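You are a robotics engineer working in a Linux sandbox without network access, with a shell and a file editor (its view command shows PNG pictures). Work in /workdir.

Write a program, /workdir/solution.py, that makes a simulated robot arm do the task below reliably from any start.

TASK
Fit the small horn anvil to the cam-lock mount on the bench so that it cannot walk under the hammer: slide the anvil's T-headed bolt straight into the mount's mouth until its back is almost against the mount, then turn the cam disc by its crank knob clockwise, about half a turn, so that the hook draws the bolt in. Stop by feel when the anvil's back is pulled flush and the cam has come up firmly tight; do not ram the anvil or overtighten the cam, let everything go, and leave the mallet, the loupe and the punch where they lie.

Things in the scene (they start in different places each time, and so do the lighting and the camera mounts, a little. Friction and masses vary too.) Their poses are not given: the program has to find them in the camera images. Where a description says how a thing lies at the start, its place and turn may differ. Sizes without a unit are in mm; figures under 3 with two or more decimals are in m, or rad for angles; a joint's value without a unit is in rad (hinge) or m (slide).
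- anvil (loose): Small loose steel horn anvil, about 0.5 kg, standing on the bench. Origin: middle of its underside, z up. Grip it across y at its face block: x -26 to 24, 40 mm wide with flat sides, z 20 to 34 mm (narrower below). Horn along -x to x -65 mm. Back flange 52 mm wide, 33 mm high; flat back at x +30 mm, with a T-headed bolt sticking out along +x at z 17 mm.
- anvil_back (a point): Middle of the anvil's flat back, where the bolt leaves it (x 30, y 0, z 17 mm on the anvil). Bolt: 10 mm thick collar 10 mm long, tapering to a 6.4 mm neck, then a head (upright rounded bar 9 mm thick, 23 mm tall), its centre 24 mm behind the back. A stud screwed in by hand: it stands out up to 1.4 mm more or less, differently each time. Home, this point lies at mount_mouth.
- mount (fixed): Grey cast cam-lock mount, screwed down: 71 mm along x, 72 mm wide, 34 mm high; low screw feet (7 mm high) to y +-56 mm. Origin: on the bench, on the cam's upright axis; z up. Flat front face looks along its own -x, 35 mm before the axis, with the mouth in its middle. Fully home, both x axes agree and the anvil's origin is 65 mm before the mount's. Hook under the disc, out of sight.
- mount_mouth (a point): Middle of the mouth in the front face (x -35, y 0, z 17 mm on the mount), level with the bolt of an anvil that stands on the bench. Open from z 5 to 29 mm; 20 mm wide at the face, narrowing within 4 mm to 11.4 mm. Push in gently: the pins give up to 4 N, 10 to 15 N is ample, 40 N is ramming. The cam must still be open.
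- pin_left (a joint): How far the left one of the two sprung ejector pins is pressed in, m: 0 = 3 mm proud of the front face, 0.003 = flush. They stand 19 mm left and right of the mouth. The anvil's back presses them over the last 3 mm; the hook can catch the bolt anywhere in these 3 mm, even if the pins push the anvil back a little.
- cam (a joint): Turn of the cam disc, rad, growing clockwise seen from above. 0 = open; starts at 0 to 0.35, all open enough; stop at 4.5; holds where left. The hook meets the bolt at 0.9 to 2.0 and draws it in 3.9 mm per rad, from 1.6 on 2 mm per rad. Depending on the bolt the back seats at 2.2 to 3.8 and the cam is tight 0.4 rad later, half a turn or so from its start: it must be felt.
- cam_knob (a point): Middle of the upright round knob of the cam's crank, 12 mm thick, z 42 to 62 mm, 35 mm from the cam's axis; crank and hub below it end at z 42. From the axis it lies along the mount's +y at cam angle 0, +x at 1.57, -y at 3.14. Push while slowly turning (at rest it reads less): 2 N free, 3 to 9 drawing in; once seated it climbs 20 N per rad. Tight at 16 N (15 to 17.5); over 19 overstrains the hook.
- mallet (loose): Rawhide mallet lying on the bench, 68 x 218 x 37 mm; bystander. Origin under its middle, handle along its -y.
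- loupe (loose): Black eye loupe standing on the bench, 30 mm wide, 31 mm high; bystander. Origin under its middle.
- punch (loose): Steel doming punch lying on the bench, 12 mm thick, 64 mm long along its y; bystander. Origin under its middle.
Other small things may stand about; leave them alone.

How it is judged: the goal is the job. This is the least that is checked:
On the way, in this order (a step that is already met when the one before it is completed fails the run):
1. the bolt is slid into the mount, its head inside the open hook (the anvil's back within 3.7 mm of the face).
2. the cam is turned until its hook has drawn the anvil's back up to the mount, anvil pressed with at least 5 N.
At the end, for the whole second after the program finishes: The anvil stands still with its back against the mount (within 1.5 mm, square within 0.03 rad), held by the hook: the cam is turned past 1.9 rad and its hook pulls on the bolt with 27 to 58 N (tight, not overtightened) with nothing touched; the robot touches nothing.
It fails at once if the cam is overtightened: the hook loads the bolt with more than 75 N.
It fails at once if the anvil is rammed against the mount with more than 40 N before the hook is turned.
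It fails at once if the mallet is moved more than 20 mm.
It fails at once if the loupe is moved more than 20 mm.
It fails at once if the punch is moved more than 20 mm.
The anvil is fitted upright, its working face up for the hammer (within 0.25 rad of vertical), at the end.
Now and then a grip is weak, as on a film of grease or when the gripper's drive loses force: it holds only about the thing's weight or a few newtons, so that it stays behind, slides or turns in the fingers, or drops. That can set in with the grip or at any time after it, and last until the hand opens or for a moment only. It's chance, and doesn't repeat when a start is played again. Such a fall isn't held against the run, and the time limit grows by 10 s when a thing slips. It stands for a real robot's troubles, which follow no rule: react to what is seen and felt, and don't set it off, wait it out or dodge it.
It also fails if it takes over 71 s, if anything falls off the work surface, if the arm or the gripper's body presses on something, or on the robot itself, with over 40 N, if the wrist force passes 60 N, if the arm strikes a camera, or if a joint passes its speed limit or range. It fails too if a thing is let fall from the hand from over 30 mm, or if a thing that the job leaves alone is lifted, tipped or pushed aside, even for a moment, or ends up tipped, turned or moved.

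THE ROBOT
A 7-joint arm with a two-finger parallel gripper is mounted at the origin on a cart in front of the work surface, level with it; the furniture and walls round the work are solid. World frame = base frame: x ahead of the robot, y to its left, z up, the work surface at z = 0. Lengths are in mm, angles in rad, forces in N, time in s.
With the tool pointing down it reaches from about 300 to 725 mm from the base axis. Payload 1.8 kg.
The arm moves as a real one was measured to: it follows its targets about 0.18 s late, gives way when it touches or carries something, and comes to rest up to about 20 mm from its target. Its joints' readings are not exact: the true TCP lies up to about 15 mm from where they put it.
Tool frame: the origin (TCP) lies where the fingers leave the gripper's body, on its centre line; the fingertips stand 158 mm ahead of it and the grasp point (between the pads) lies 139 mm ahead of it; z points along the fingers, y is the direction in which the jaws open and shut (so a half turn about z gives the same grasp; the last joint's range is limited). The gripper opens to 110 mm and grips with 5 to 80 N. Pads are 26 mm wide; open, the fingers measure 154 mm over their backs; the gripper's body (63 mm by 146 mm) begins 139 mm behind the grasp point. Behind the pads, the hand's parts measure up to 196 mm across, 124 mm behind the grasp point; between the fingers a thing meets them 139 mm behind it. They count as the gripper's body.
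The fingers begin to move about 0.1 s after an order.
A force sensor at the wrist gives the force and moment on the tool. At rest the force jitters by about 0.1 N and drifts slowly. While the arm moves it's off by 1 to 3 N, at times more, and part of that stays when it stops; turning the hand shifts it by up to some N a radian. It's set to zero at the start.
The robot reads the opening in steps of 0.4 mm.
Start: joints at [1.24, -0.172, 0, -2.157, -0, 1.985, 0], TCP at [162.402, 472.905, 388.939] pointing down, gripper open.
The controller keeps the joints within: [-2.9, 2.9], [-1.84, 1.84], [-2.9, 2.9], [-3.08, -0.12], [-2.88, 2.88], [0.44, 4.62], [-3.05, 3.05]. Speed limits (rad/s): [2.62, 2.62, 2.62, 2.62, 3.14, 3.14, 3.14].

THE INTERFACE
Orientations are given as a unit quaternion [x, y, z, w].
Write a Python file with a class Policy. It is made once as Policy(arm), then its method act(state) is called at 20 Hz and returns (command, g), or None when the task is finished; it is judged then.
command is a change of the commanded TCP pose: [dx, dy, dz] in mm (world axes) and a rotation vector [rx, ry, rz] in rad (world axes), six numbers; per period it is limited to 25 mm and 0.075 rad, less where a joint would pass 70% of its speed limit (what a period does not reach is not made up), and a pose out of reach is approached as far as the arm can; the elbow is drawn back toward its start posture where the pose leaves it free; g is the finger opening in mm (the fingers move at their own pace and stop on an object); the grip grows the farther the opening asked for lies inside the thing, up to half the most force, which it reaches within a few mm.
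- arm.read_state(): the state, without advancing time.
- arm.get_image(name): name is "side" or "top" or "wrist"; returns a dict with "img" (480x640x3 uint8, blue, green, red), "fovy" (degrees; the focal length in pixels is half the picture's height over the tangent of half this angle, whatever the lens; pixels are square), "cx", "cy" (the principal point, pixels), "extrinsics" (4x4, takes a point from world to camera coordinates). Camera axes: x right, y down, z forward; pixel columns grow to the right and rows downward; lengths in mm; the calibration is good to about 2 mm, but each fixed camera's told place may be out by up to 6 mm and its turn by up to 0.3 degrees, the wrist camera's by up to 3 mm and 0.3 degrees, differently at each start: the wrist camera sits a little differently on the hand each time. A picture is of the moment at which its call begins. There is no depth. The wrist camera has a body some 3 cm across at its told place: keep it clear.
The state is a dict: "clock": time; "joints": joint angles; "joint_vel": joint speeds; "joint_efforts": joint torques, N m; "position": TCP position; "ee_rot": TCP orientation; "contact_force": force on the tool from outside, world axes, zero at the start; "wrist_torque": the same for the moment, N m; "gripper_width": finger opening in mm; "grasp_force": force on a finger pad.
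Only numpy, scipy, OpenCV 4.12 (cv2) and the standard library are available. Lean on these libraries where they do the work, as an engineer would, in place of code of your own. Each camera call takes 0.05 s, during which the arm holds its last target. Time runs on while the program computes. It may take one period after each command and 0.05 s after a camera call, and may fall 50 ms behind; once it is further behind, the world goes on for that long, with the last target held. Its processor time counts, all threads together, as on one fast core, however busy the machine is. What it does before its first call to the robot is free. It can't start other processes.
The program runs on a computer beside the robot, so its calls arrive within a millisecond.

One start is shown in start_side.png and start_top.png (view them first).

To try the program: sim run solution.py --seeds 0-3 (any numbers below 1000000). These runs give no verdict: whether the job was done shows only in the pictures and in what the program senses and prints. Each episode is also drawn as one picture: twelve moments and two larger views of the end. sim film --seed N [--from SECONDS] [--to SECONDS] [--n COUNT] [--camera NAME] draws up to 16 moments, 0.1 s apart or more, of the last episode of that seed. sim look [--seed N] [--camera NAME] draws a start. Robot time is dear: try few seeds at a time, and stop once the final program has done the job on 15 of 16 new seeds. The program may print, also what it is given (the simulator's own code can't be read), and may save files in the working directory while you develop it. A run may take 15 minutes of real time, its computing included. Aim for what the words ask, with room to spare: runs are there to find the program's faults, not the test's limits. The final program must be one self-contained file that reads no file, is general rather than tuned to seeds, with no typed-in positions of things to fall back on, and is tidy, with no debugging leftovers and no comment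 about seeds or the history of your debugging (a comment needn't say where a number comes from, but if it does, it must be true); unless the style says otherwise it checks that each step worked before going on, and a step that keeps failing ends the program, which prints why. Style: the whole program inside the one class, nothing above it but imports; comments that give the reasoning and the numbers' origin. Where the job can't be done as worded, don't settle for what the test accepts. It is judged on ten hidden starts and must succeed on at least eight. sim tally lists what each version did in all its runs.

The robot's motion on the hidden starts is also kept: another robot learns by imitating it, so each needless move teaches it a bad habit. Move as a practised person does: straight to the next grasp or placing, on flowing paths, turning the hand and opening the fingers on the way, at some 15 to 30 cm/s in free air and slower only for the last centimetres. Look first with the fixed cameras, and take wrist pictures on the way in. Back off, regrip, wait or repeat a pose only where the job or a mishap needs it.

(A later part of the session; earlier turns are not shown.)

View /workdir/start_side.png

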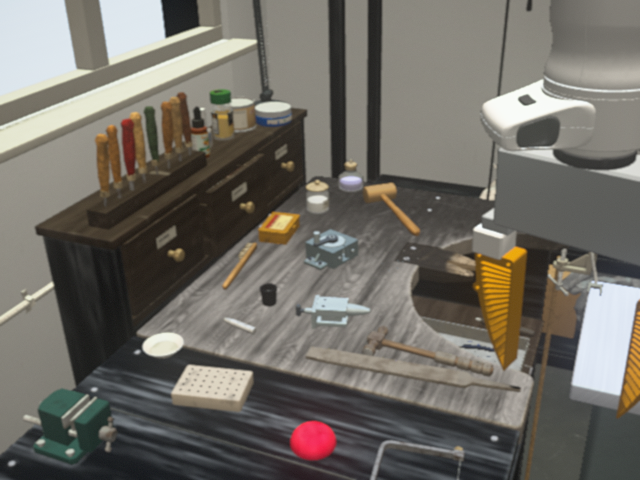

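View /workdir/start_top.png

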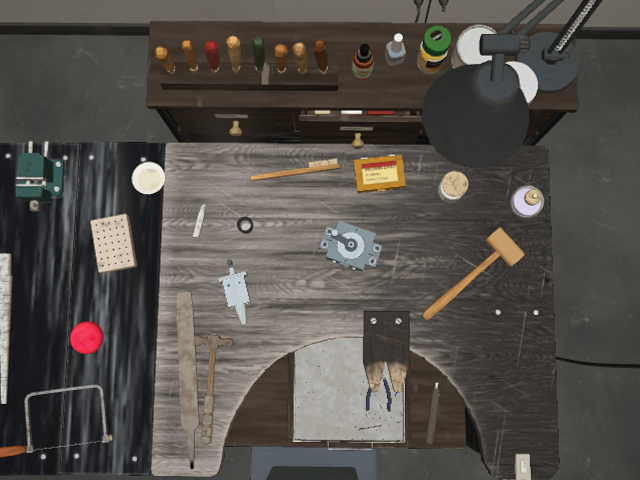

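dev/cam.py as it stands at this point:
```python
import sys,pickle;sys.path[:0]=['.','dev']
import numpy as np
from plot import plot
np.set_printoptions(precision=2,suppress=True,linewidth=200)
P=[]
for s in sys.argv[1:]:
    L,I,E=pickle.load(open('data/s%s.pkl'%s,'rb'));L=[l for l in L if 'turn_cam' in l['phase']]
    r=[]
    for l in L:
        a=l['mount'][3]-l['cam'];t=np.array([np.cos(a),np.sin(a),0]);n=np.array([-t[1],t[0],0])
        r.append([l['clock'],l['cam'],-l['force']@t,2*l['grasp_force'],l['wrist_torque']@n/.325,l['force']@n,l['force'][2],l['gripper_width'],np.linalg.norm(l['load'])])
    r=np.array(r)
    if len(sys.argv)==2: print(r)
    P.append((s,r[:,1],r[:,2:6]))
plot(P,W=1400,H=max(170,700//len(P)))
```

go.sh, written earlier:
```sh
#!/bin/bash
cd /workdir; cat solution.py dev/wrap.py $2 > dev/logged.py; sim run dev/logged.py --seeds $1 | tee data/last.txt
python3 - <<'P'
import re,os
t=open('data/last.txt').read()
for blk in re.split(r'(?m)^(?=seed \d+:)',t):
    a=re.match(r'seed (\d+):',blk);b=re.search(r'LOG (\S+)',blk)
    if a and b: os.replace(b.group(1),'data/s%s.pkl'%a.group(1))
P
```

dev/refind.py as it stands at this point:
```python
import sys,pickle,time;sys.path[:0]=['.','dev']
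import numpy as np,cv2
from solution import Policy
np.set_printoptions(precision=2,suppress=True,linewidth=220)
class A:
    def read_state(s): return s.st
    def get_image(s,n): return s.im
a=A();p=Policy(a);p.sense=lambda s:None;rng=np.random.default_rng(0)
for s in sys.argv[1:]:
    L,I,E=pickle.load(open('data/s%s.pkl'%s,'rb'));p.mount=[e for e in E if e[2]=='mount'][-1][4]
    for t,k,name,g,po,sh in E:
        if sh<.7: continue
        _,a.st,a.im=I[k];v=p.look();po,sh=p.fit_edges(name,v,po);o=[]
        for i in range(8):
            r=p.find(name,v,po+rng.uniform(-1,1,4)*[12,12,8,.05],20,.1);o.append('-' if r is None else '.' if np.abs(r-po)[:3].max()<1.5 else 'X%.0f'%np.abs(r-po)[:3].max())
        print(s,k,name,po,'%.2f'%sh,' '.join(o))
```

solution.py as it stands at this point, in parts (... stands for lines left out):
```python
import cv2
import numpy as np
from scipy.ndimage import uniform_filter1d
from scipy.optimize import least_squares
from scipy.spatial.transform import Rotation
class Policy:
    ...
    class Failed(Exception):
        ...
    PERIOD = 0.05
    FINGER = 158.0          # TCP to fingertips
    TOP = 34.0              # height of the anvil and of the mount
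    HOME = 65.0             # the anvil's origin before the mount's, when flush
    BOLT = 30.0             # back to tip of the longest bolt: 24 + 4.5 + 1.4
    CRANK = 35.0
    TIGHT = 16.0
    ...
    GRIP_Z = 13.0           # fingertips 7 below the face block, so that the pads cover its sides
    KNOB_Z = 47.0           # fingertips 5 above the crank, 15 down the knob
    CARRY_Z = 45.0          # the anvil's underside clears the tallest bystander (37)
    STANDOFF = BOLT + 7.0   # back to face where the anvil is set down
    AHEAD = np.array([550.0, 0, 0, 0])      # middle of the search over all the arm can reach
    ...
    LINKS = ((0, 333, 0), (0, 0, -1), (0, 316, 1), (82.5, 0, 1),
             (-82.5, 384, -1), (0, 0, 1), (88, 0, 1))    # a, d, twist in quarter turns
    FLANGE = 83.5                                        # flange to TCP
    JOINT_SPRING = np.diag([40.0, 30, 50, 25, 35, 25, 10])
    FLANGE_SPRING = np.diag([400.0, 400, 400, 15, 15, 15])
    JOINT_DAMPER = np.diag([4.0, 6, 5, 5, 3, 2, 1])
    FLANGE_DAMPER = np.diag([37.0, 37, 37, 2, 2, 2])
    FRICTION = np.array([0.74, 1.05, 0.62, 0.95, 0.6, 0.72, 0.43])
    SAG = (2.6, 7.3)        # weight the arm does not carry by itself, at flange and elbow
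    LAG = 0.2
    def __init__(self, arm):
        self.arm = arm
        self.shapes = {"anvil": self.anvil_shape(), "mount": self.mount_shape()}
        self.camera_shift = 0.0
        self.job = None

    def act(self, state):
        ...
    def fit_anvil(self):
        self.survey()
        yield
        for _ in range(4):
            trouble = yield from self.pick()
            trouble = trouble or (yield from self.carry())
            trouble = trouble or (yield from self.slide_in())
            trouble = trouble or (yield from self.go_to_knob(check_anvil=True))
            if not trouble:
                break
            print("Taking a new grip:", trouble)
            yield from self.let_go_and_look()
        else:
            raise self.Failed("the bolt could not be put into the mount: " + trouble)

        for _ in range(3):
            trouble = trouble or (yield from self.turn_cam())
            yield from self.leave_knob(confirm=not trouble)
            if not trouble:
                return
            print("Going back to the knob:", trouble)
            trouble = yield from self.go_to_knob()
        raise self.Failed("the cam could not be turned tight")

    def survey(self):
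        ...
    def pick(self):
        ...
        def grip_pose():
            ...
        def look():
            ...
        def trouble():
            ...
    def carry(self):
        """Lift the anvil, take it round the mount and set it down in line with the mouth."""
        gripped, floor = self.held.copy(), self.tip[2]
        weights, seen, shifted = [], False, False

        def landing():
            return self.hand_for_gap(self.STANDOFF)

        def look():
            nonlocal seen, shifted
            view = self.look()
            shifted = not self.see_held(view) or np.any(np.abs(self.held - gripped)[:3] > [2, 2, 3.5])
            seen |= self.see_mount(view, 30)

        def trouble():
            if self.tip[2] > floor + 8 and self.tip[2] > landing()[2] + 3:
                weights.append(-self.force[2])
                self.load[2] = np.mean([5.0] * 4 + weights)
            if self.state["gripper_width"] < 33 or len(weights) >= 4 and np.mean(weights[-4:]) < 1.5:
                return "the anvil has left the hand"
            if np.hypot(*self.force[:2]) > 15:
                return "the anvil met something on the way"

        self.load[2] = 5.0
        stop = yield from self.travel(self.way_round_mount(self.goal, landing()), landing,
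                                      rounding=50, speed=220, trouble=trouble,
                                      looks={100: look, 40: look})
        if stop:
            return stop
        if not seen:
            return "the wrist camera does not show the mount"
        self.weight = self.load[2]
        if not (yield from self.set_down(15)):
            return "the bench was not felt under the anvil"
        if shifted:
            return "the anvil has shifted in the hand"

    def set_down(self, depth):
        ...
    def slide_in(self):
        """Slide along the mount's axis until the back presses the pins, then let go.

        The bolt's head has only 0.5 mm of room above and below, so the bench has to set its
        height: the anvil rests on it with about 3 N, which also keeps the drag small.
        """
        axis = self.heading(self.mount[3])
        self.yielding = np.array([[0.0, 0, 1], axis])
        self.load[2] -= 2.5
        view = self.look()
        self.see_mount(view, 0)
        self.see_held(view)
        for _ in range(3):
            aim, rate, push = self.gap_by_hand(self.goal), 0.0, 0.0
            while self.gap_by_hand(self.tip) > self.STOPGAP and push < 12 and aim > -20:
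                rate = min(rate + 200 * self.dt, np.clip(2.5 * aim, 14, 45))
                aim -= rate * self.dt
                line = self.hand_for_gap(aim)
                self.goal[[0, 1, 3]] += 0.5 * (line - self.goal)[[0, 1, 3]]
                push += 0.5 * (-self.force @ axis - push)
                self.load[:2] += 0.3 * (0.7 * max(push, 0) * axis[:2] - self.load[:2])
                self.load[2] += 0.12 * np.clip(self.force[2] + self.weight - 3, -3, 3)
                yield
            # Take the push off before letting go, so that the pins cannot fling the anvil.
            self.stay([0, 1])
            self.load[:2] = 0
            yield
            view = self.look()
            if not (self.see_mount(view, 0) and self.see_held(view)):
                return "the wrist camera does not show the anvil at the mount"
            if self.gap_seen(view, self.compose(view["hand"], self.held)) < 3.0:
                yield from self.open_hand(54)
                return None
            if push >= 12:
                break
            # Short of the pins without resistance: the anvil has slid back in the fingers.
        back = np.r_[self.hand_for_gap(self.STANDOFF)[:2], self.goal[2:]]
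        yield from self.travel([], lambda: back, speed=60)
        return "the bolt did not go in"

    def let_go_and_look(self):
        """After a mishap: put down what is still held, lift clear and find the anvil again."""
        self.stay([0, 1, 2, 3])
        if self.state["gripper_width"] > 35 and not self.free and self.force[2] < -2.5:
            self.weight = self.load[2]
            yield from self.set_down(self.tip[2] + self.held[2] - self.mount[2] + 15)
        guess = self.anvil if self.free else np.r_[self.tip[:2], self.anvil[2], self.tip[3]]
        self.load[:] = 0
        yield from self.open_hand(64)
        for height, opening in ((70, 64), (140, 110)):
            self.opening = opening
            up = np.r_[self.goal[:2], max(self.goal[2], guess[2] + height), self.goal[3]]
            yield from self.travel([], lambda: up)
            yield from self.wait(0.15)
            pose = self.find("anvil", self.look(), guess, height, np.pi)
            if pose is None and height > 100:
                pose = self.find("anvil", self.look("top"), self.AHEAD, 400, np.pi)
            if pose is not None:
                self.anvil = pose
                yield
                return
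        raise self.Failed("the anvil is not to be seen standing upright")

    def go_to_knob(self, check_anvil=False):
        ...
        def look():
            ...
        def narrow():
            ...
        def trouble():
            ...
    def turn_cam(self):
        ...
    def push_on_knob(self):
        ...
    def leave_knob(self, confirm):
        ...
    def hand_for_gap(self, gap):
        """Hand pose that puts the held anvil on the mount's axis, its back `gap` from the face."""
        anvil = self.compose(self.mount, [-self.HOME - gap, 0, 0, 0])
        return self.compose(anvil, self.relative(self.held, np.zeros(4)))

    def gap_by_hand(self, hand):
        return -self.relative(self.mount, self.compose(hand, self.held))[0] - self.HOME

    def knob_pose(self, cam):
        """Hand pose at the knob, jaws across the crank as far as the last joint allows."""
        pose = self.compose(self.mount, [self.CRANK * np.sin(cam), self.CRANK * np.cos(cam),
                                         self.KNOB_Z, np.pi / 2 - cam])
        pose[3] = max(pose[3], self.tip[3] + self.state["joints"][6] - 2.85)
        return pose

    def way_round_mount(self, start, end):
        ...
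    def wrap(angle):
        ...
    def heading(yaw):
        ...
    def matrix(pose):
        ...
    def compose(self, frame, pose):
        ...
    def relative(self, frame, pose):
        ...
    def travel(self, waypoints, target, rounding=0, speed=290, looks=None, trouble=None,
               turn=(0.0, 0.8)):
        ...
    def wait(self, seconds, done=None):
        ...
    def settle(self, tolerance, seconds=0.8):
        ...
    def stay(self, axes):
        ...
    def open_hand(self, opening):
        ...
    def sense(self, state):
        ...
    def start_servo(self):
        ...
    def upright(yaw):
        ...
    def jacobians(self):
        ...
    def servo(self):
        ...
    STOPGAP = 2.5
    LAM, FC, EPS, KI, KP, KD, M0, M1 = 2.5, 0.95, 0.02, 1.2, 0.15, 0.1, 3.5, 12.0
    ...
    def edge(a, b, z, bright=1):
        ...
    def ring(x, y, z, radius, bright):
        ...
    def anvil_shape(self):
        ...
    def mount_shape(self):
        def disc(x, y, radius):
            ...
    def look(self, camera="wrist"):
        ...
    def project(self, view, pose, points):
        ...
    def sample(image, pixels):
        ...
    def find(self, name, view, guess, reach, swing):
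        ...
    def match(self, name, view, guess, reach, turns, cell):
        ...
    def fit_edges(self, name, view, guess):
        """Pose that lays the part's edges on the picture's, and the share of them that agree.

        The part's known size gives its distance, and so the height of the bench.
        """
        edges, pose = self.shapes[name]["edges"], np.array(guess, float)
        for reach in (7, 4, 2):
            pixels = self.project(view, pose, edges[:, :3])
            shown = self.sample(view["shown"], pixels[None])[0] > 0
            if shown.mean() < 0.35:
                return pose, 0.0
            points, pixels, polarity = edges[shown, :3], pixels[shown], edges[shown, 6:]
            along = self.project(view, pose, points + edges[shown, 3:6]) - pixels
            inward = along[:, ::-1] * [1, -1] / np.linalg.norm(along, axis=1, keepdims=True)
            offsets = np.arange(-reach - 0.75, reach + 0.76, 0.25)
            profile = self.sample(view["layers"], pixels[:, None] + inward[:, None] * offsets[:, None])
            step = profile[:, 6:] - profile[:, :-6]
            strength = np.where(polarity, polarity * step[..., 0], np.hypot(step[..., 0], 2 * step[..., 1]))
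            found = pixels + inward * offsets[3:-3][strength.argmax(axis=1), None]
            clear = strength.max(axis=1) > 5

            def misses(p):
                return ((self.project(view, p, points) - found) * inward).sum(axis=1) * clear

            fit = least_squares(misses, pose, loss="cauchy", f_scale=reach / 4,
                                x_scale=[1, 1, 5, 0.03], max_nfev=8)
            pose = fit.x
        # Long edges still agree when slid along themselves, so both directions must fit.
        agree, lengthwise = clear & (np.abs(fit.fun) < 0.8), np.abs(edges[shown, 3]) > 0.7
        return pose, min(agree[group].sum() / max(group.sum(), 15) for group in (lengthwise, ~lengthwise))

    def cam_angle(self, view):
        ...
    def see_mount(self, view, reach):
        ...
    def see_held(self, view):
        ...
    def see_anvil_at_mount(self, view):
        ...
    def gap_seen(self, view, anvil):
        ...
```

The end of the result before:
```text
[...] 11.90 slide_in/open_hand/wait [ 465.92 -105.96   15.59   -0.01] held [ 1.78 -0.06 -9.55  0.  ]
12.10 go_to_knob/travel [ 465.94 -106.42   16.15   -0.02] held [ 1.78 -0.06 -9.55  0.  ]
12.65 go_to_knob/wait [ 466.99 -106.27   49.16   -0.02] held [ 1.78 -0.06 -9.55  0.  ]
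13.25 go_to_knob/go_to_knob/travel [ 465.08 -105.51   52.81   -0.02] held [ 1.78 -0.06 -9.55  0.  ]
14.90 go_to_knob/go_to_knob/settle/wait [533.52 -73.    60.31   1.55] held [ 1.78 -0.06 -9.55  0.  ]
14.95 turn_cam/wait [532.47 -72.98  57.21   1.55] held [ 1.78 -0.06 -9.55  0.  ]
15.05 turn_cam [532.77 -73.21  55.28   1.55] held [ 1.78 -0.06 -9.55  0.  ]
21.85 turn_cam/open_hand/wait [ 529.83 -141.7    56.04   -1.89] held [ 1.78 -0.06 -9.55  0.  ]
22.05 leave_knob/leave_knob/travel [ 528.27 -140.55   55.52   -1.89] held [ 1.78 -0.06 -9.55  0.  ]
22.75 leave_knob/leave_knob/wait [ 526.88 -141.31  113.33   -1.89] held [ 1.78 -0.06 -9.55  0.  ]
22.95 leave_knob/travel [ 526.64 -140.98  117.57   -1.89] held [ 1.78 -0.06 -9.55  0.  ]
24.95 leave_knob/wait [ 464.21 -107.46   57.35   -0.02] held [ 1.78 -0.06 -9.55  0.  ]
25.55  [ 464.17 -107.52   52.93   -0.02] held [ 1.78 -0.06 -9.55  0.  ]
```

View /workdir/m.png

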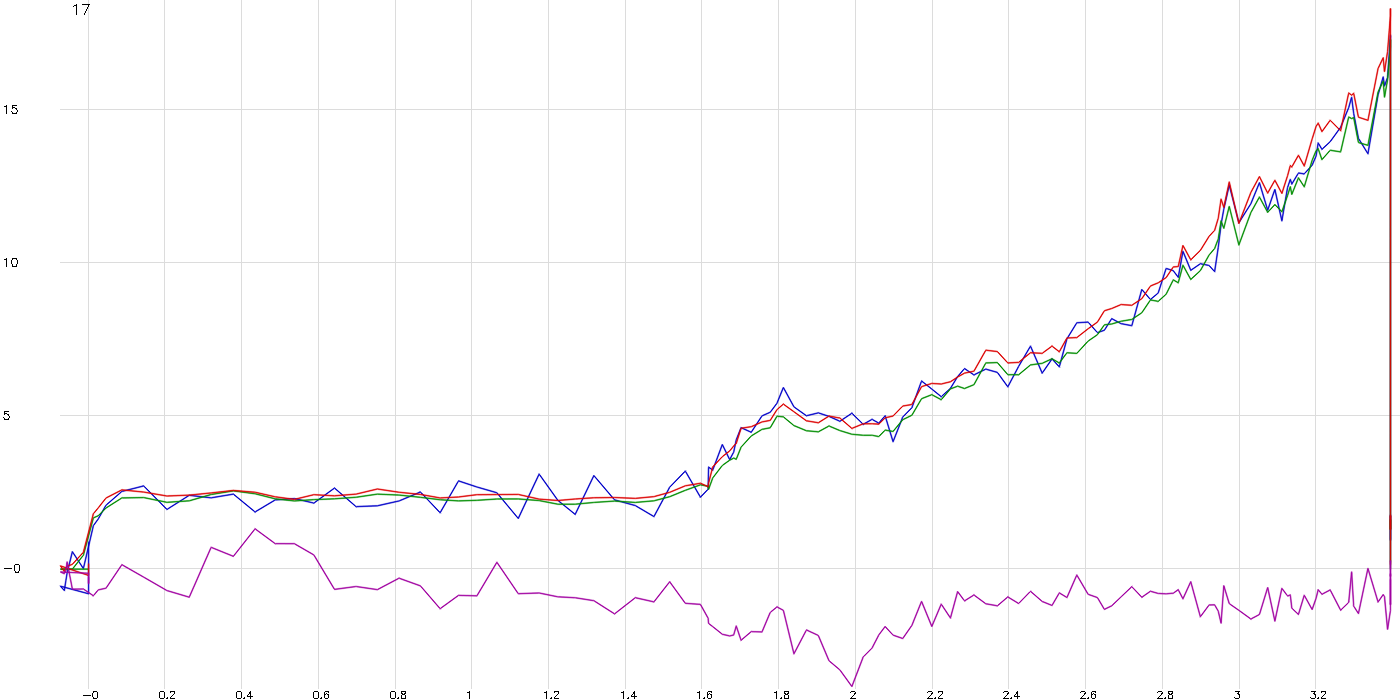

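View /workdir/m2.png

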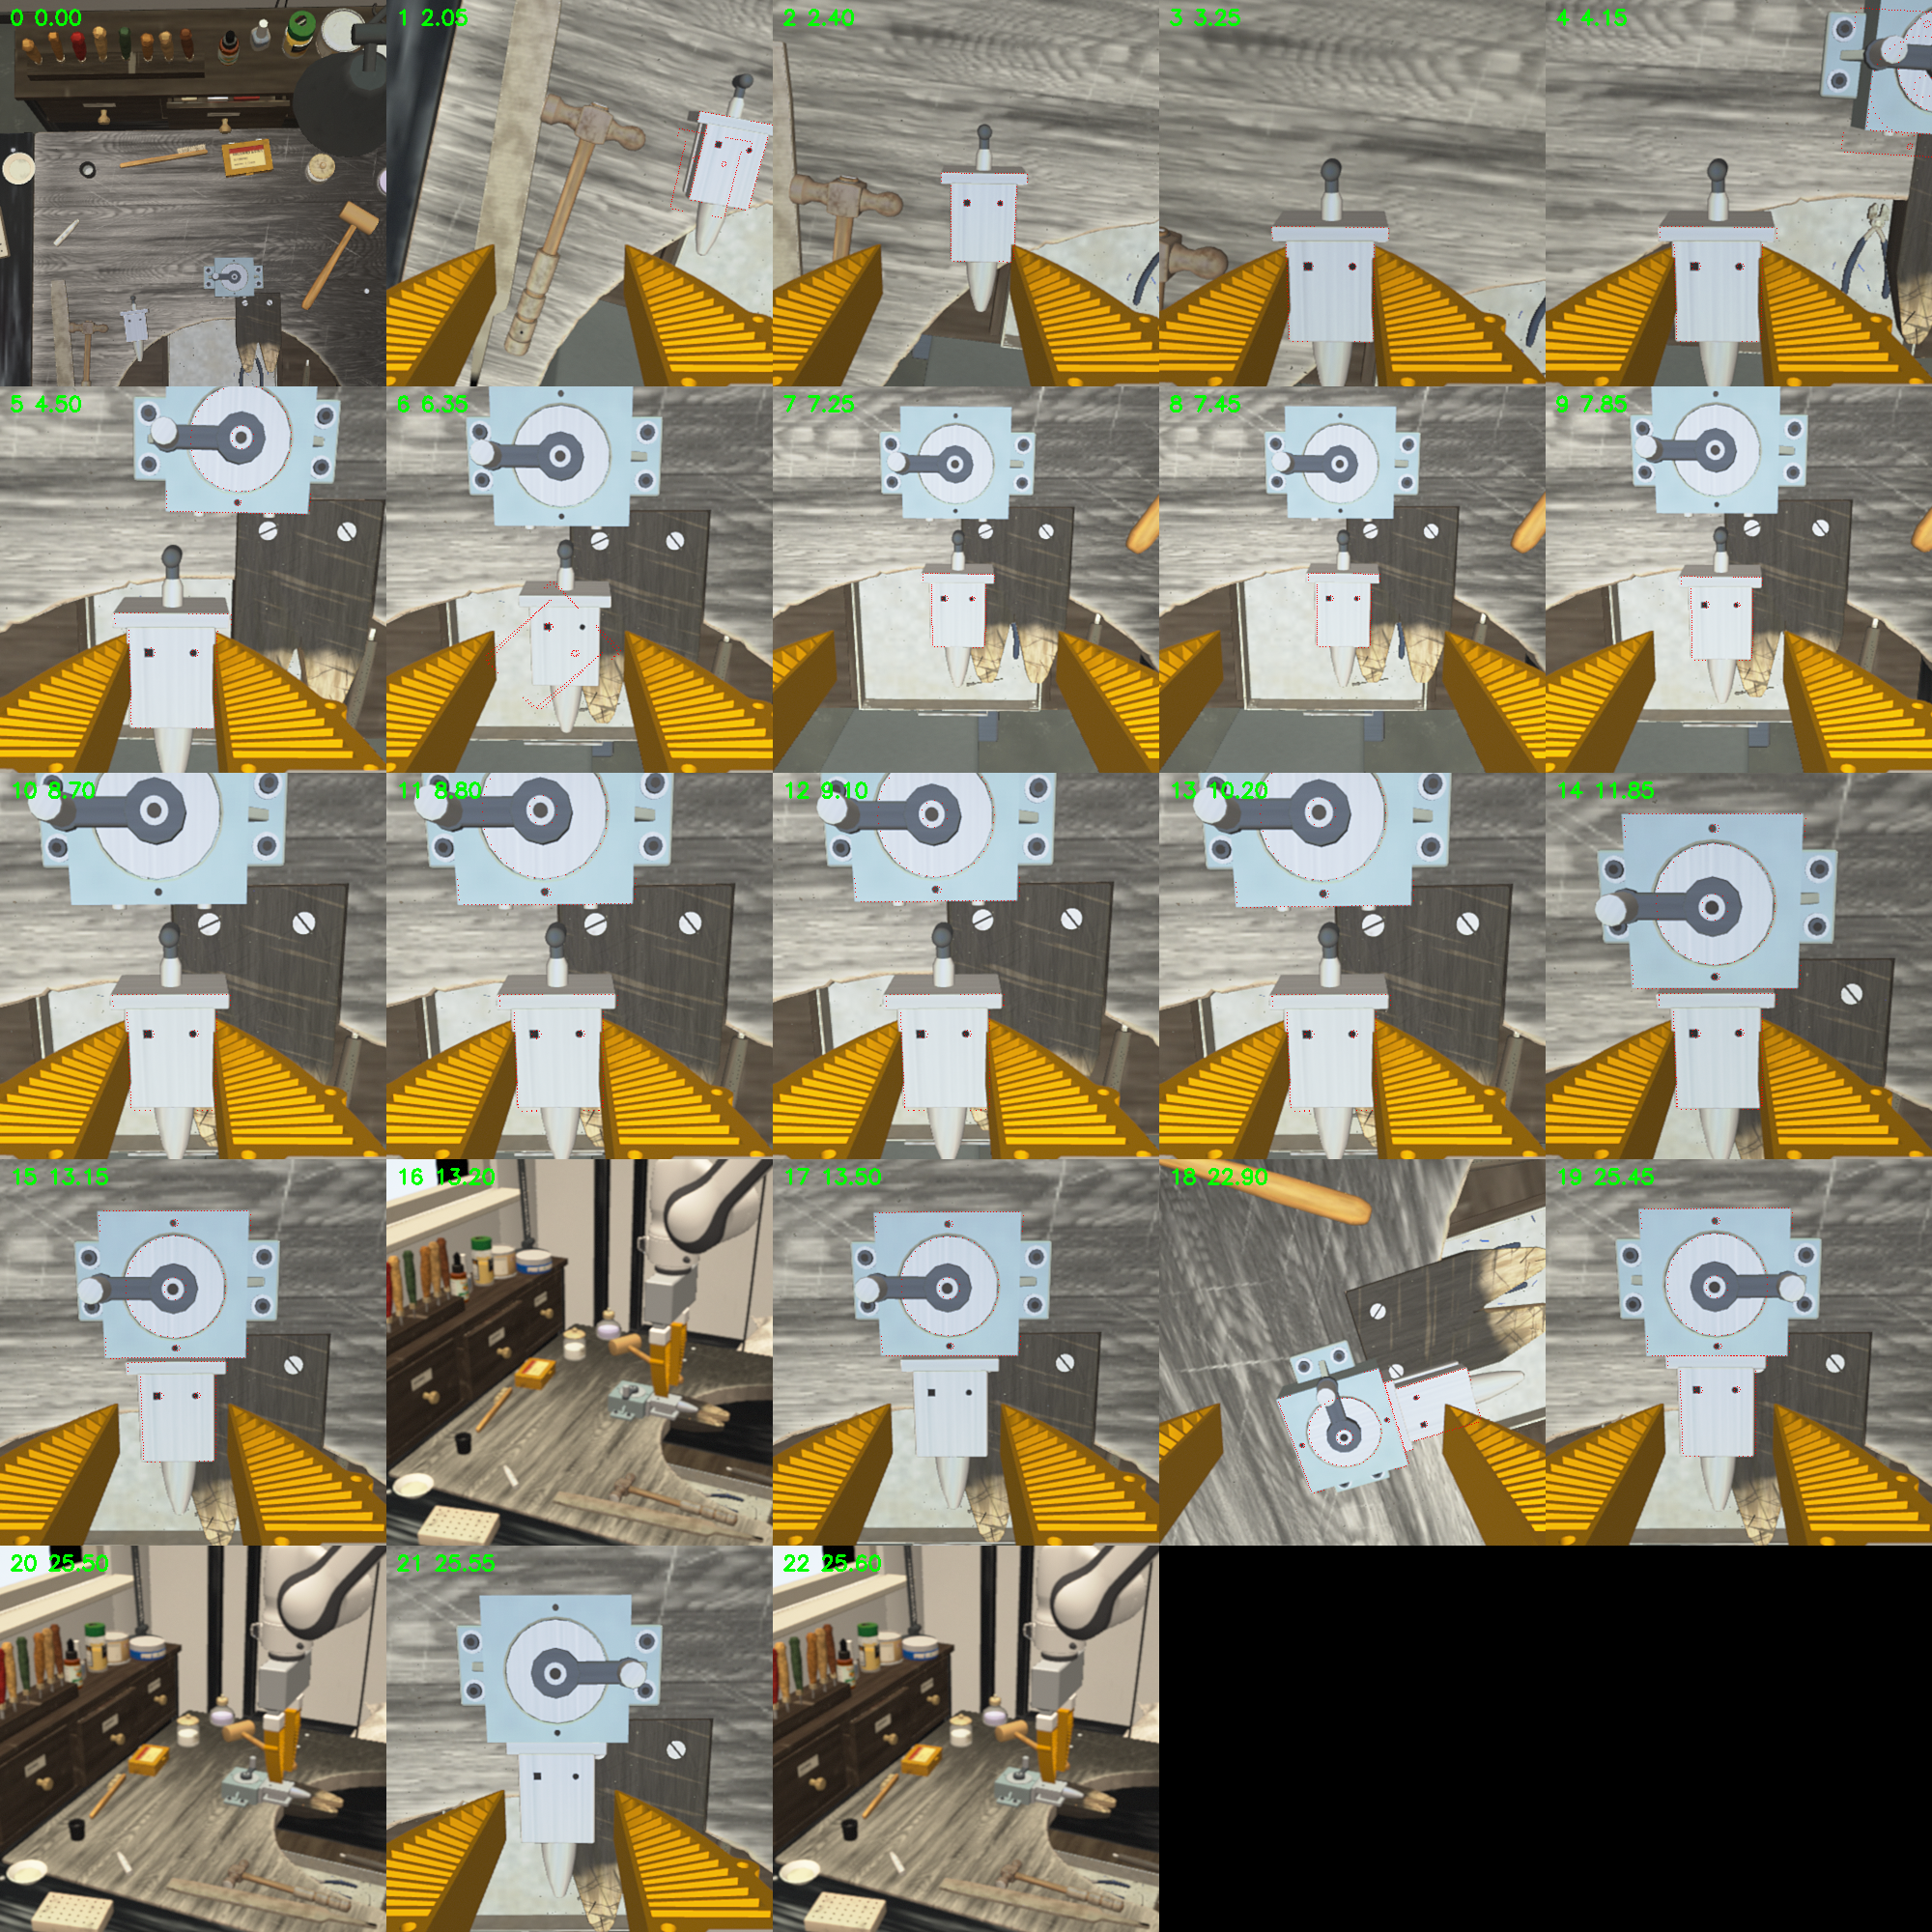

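```bash
cd /workdir; python3 - <<'E'
s=open('solution.py').read()
s=s.replace("""            step = profile[:, 6:] - profile[:, :-6]
            strength = np.where(polarity, polarity * step[..., 0], np.hypot(step[..., 0], 2 * step[..., 1]))
""","""            lighter, bluer = np.moveaxis(profile[:, 6:] - profile[:, :-6], 2, 0) * [[[1]], [[2]]]
            strength = np.select([polarity > 0, polarity < 0], [np.maximum(lighter, bluer), -lighter],
                                 np.hypot(lighter, bluer))
""")
s=s.replace("""            pose = self.find("anvil", self.look(), guess, height, np.pi)
""","""            view = self.look()
            self.see_mount(view, 30)
            pose = self.find("anvil", view, guess, 30, 0.1)
            if pose is None:
                pose = self.find("anvil", view, guess, height, np.pi)
""")
s=s.replace("""            trouble = trouble or (yield from self.carry())
""","""            if not trouble and not self.lined_up():
                trouble = yield from self.carry()
""")
s=s.replace("""    def knob_pose(self""","""    def lined_up(self):
        \"\"\"Whether the held anvil already stands at the mouth, where it must not be lifted.\"\"\"
        x, y, _, yaw = self.relative(self.mount, self.compose(self.tip, self.held))
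        gap = -x - self.HOME
        return -3 < gap < self.STANDOFF + 10 and abs(y + 54 * np.sin(yaw)) < 5 and abs(yaw) < 0.15

    def knob_pose(self""")
s=s.replace("""        self.load[2] -= 2.5
        view = self.look()
        self.see_mount(view, 0)
""","""        self.load[2] = self.weight - 3
        view = self.look()
        self.see_mount(view, 30)
""")
s=s.replace("""        self.camera_shift = 0.0
""","""        self.camera_shift = 0.0
        self.weight = 5.0
""",1)
s=s.replace("""            self.weight = self.load[2]
            yield from self.set_down(self.tip""","""            yield from self.set_down(self.tip""")
s=s.replace("""        self.weight = self.load[2]
""","")
s=s.replace("""                self.load[2] = np.mean([5.0] * 4 + weights)""","""                self.load[2] = self.weight = np.clip(np.mean([5.0] * 4 + weights), 4, 8)""")
s=s.replace("        self.load[2] = 5.0\n","        self.load[2] = self.weight\n")
open('solution.py','w').write(s)
E
sed -i 's/if sh<.7: continue/if sh<.45: continue/' dev/refind.py; python3 dev/refind.py 17 0 1| grep anvil
cat > dev/inj_back.py <<'E'
P1=Policy
class Policy(P1):
    def turn_cam(s):
        s.opening=14;s.free=False
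        yield from s.wait(.1)
        for sign in (1,-1):
            aim,rate,push,top=s.cam,0.,0.,s.cam
            while (push<16 and aim<5) if sign>0 else s.cam>top-1.4:
                rate=min(rate+3*s.dt,1.1 if s.cam<1.4 else .35);aim+=sign*rate*s.dt
                facing=aim if abs(aim-s.cam)<rate*.2+.03 else s.cam+sign*(rate*.2+.03)
                along=s.heading(s.mount[3]-facing);s.goal=s.knob_pose(facing)+np.r_[35*(aim-facing)*along,0]
                s.load+=.4*(.9*sign*push*along-s.load)
                yield
                x,y=s.relative(s.mount,s.tip)[:2];s.cam+=s.wrap(np.arctan2(x,y)-s.cam);push+=.5*(2*s.state['grasp_force']-push)
            s.stay([0,1,3]);s.trim[:2]=0
            for k in (.6,.5,0,0,0,0,0,0): s.load*=k;yield
        yield from s.open_hand(34)
E
dev/go.sh 0 dev/inj_back.py; python3 dev/show.py 0 >/dev/null; cp m.png m3.png; python3 dev/cam.py 0 >/dev/null
```

View /workdir/m.png

```text
17 1 anvil [451.27  79.74   7.21   0.1 ] 0.94 . . . . . . . .
17 2 anvil [450.25  78.35   3.62   0.11] 0.94 . . . . . . . .
17 3 anvil [449.47  78.99   5.     0.1 ] 0.92 . . . . . . . .
17 4 anvil [428.     2.06  46.62   0.04] 0.83 . . . . . . . .
17 7 anvil [ 430.2  -109.02   -1.04   -0.02] 0.85 . . . . . . . .
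17 8 anvil [ 430.33 -109.08    0.07   -0.02] 0.88 . . . . . . . .
17 9 anvil [ 430.16 -107.76   -0.09   -0.02] 0.88 . . . . . . . .
17 10 anvil [ 430.63 -107.34    3.48   -0.01] 0.70 . . . . . . . .
17 10 anvil [ 430.63 -107.34    3.48   -0.01] 0.70 . . . . . . . .
17 11 anvil [ 430.61 -107.42    3.5    -0.01] 0.74 . . . . . . . .
17 11 anvil [ 430.63 -107.41    3.56   -0.01] 0.70 . . . . . . . .
17 12 anvil [ 430.21 -107.21   19.35   -0.01] 0.68 . . . . . . . .
17 12 anvil [ 430.24 -107.24   19.39   -0.01] 0.68 . . . . . . . .
17 13 anvil [ 431.49 -104.87    3.54   -0.02] 0.70 . . . . . . . .
17 13 anvil [ 431.48 -104.91    3.53   -0.02] 0.74 . . . . . . . .
17 14 anvil [ 467.48 -105.04    6.07   -0.01] 0.76 . . . . . . . .
17 14 anvil [ 467.49 -105.06    6.11   -0.01] 0.76 . . . . . . . .
17 15 anvil [ 467.16 -106.12    4.17   -0.01] 0.91 . . . . . . . .
17 18 anvil [ 466.92 -109.23    3.17   -0.01] 1.00 . . . . . . . .
17 19 anvil [ 469.34 -105.05    4.48   -0.01] 0.88 . . . . . . . .
0 1 anvil [657.35  52.03   5.36  -0.31] 1.00 . . . . . . . .
0 2 anvil [655.6   51.87   3.65  -0.31] 1.00 . . . . . . . .
0 3 anvil [654.51  52.03   5.1   -0.31] 0.81 . . . . . . . .
0 4 anvil [451.29   3.12  43.45  -0.19] 0.78 . . . . . . . .
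0 5 anvil [427.52  58.71  44.78  -0.18] 0.81 . . . . . . . .
0 6 anvil [417.99  85.73   3.07  -0.18] 0.85 . . . . . . . .
0 7 anvil [451.67  80.79   2.37  -0.18] 0.85 . . . . . . . .
0 8 anvil [451.23  80.52   2.17  -0.18] 0.97 . . . . . . . .
0 34 anvil [456.66  78.57   0.6   -0.18] 1.00 . . . . . . . .
1 1 anvil [527.82 148.42   6.53   0.17] 0.97 . . . . . . . .
1 2 anvil [527.56 147.9    5.86   0.18] 1.00 . . . . . . . .
1 3 anvil [526.79 146.99   3.34   0.18] 1.00 . . . . . . . .
1 4 anvil [525.38 148.41   3.96   0.18] 0.85 . . . . . . . .
1 5 anvil [517.23  38.01  45.23   0.17] 0.85 . . . . . . . .
1 6 anvil [513.31  -4.08  44.83   0.17] 0.85 . . . . . . . .
1 7 anvil [514.81 -59.97  47.59   0.15] 0.85 . . . . . . . .
1 8 anvil [518.13 -73.84   4.19   0.15] 0.88 . . . . . . . .
1 9 anvil [538.23 -68.83   4.43   0.16] 0.88 . . . . . . . .
1 10 anvil [549.28 -67.49   3.62   0.16] 0.88 . . . . . . . .
1 11 anvil [548.77 -67.63   3.75   0.16] 0.96 . . . . . . . .
seed 0: ran (26.58 s, 0.33 s of it while the program computed)
  peaks (forces smoothed over 0.04 s; joint_speed as a share of its limit): {'wrist_N': 17.37, 'joint_speed': 0.46}
  printed:
    8.43 gap 1.16  yaw -0.001 cam 0.18
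    8.93 gap 0.71  yaw 0.004 cam 0.16
    25.18 gap 0.27  yaw 0.001 cam 2.70
    LOG data/r_1799218733854.pkl t=25.2
seed 0 drawn, picture: /workdir/pics/film_8_0.png
1 run
```

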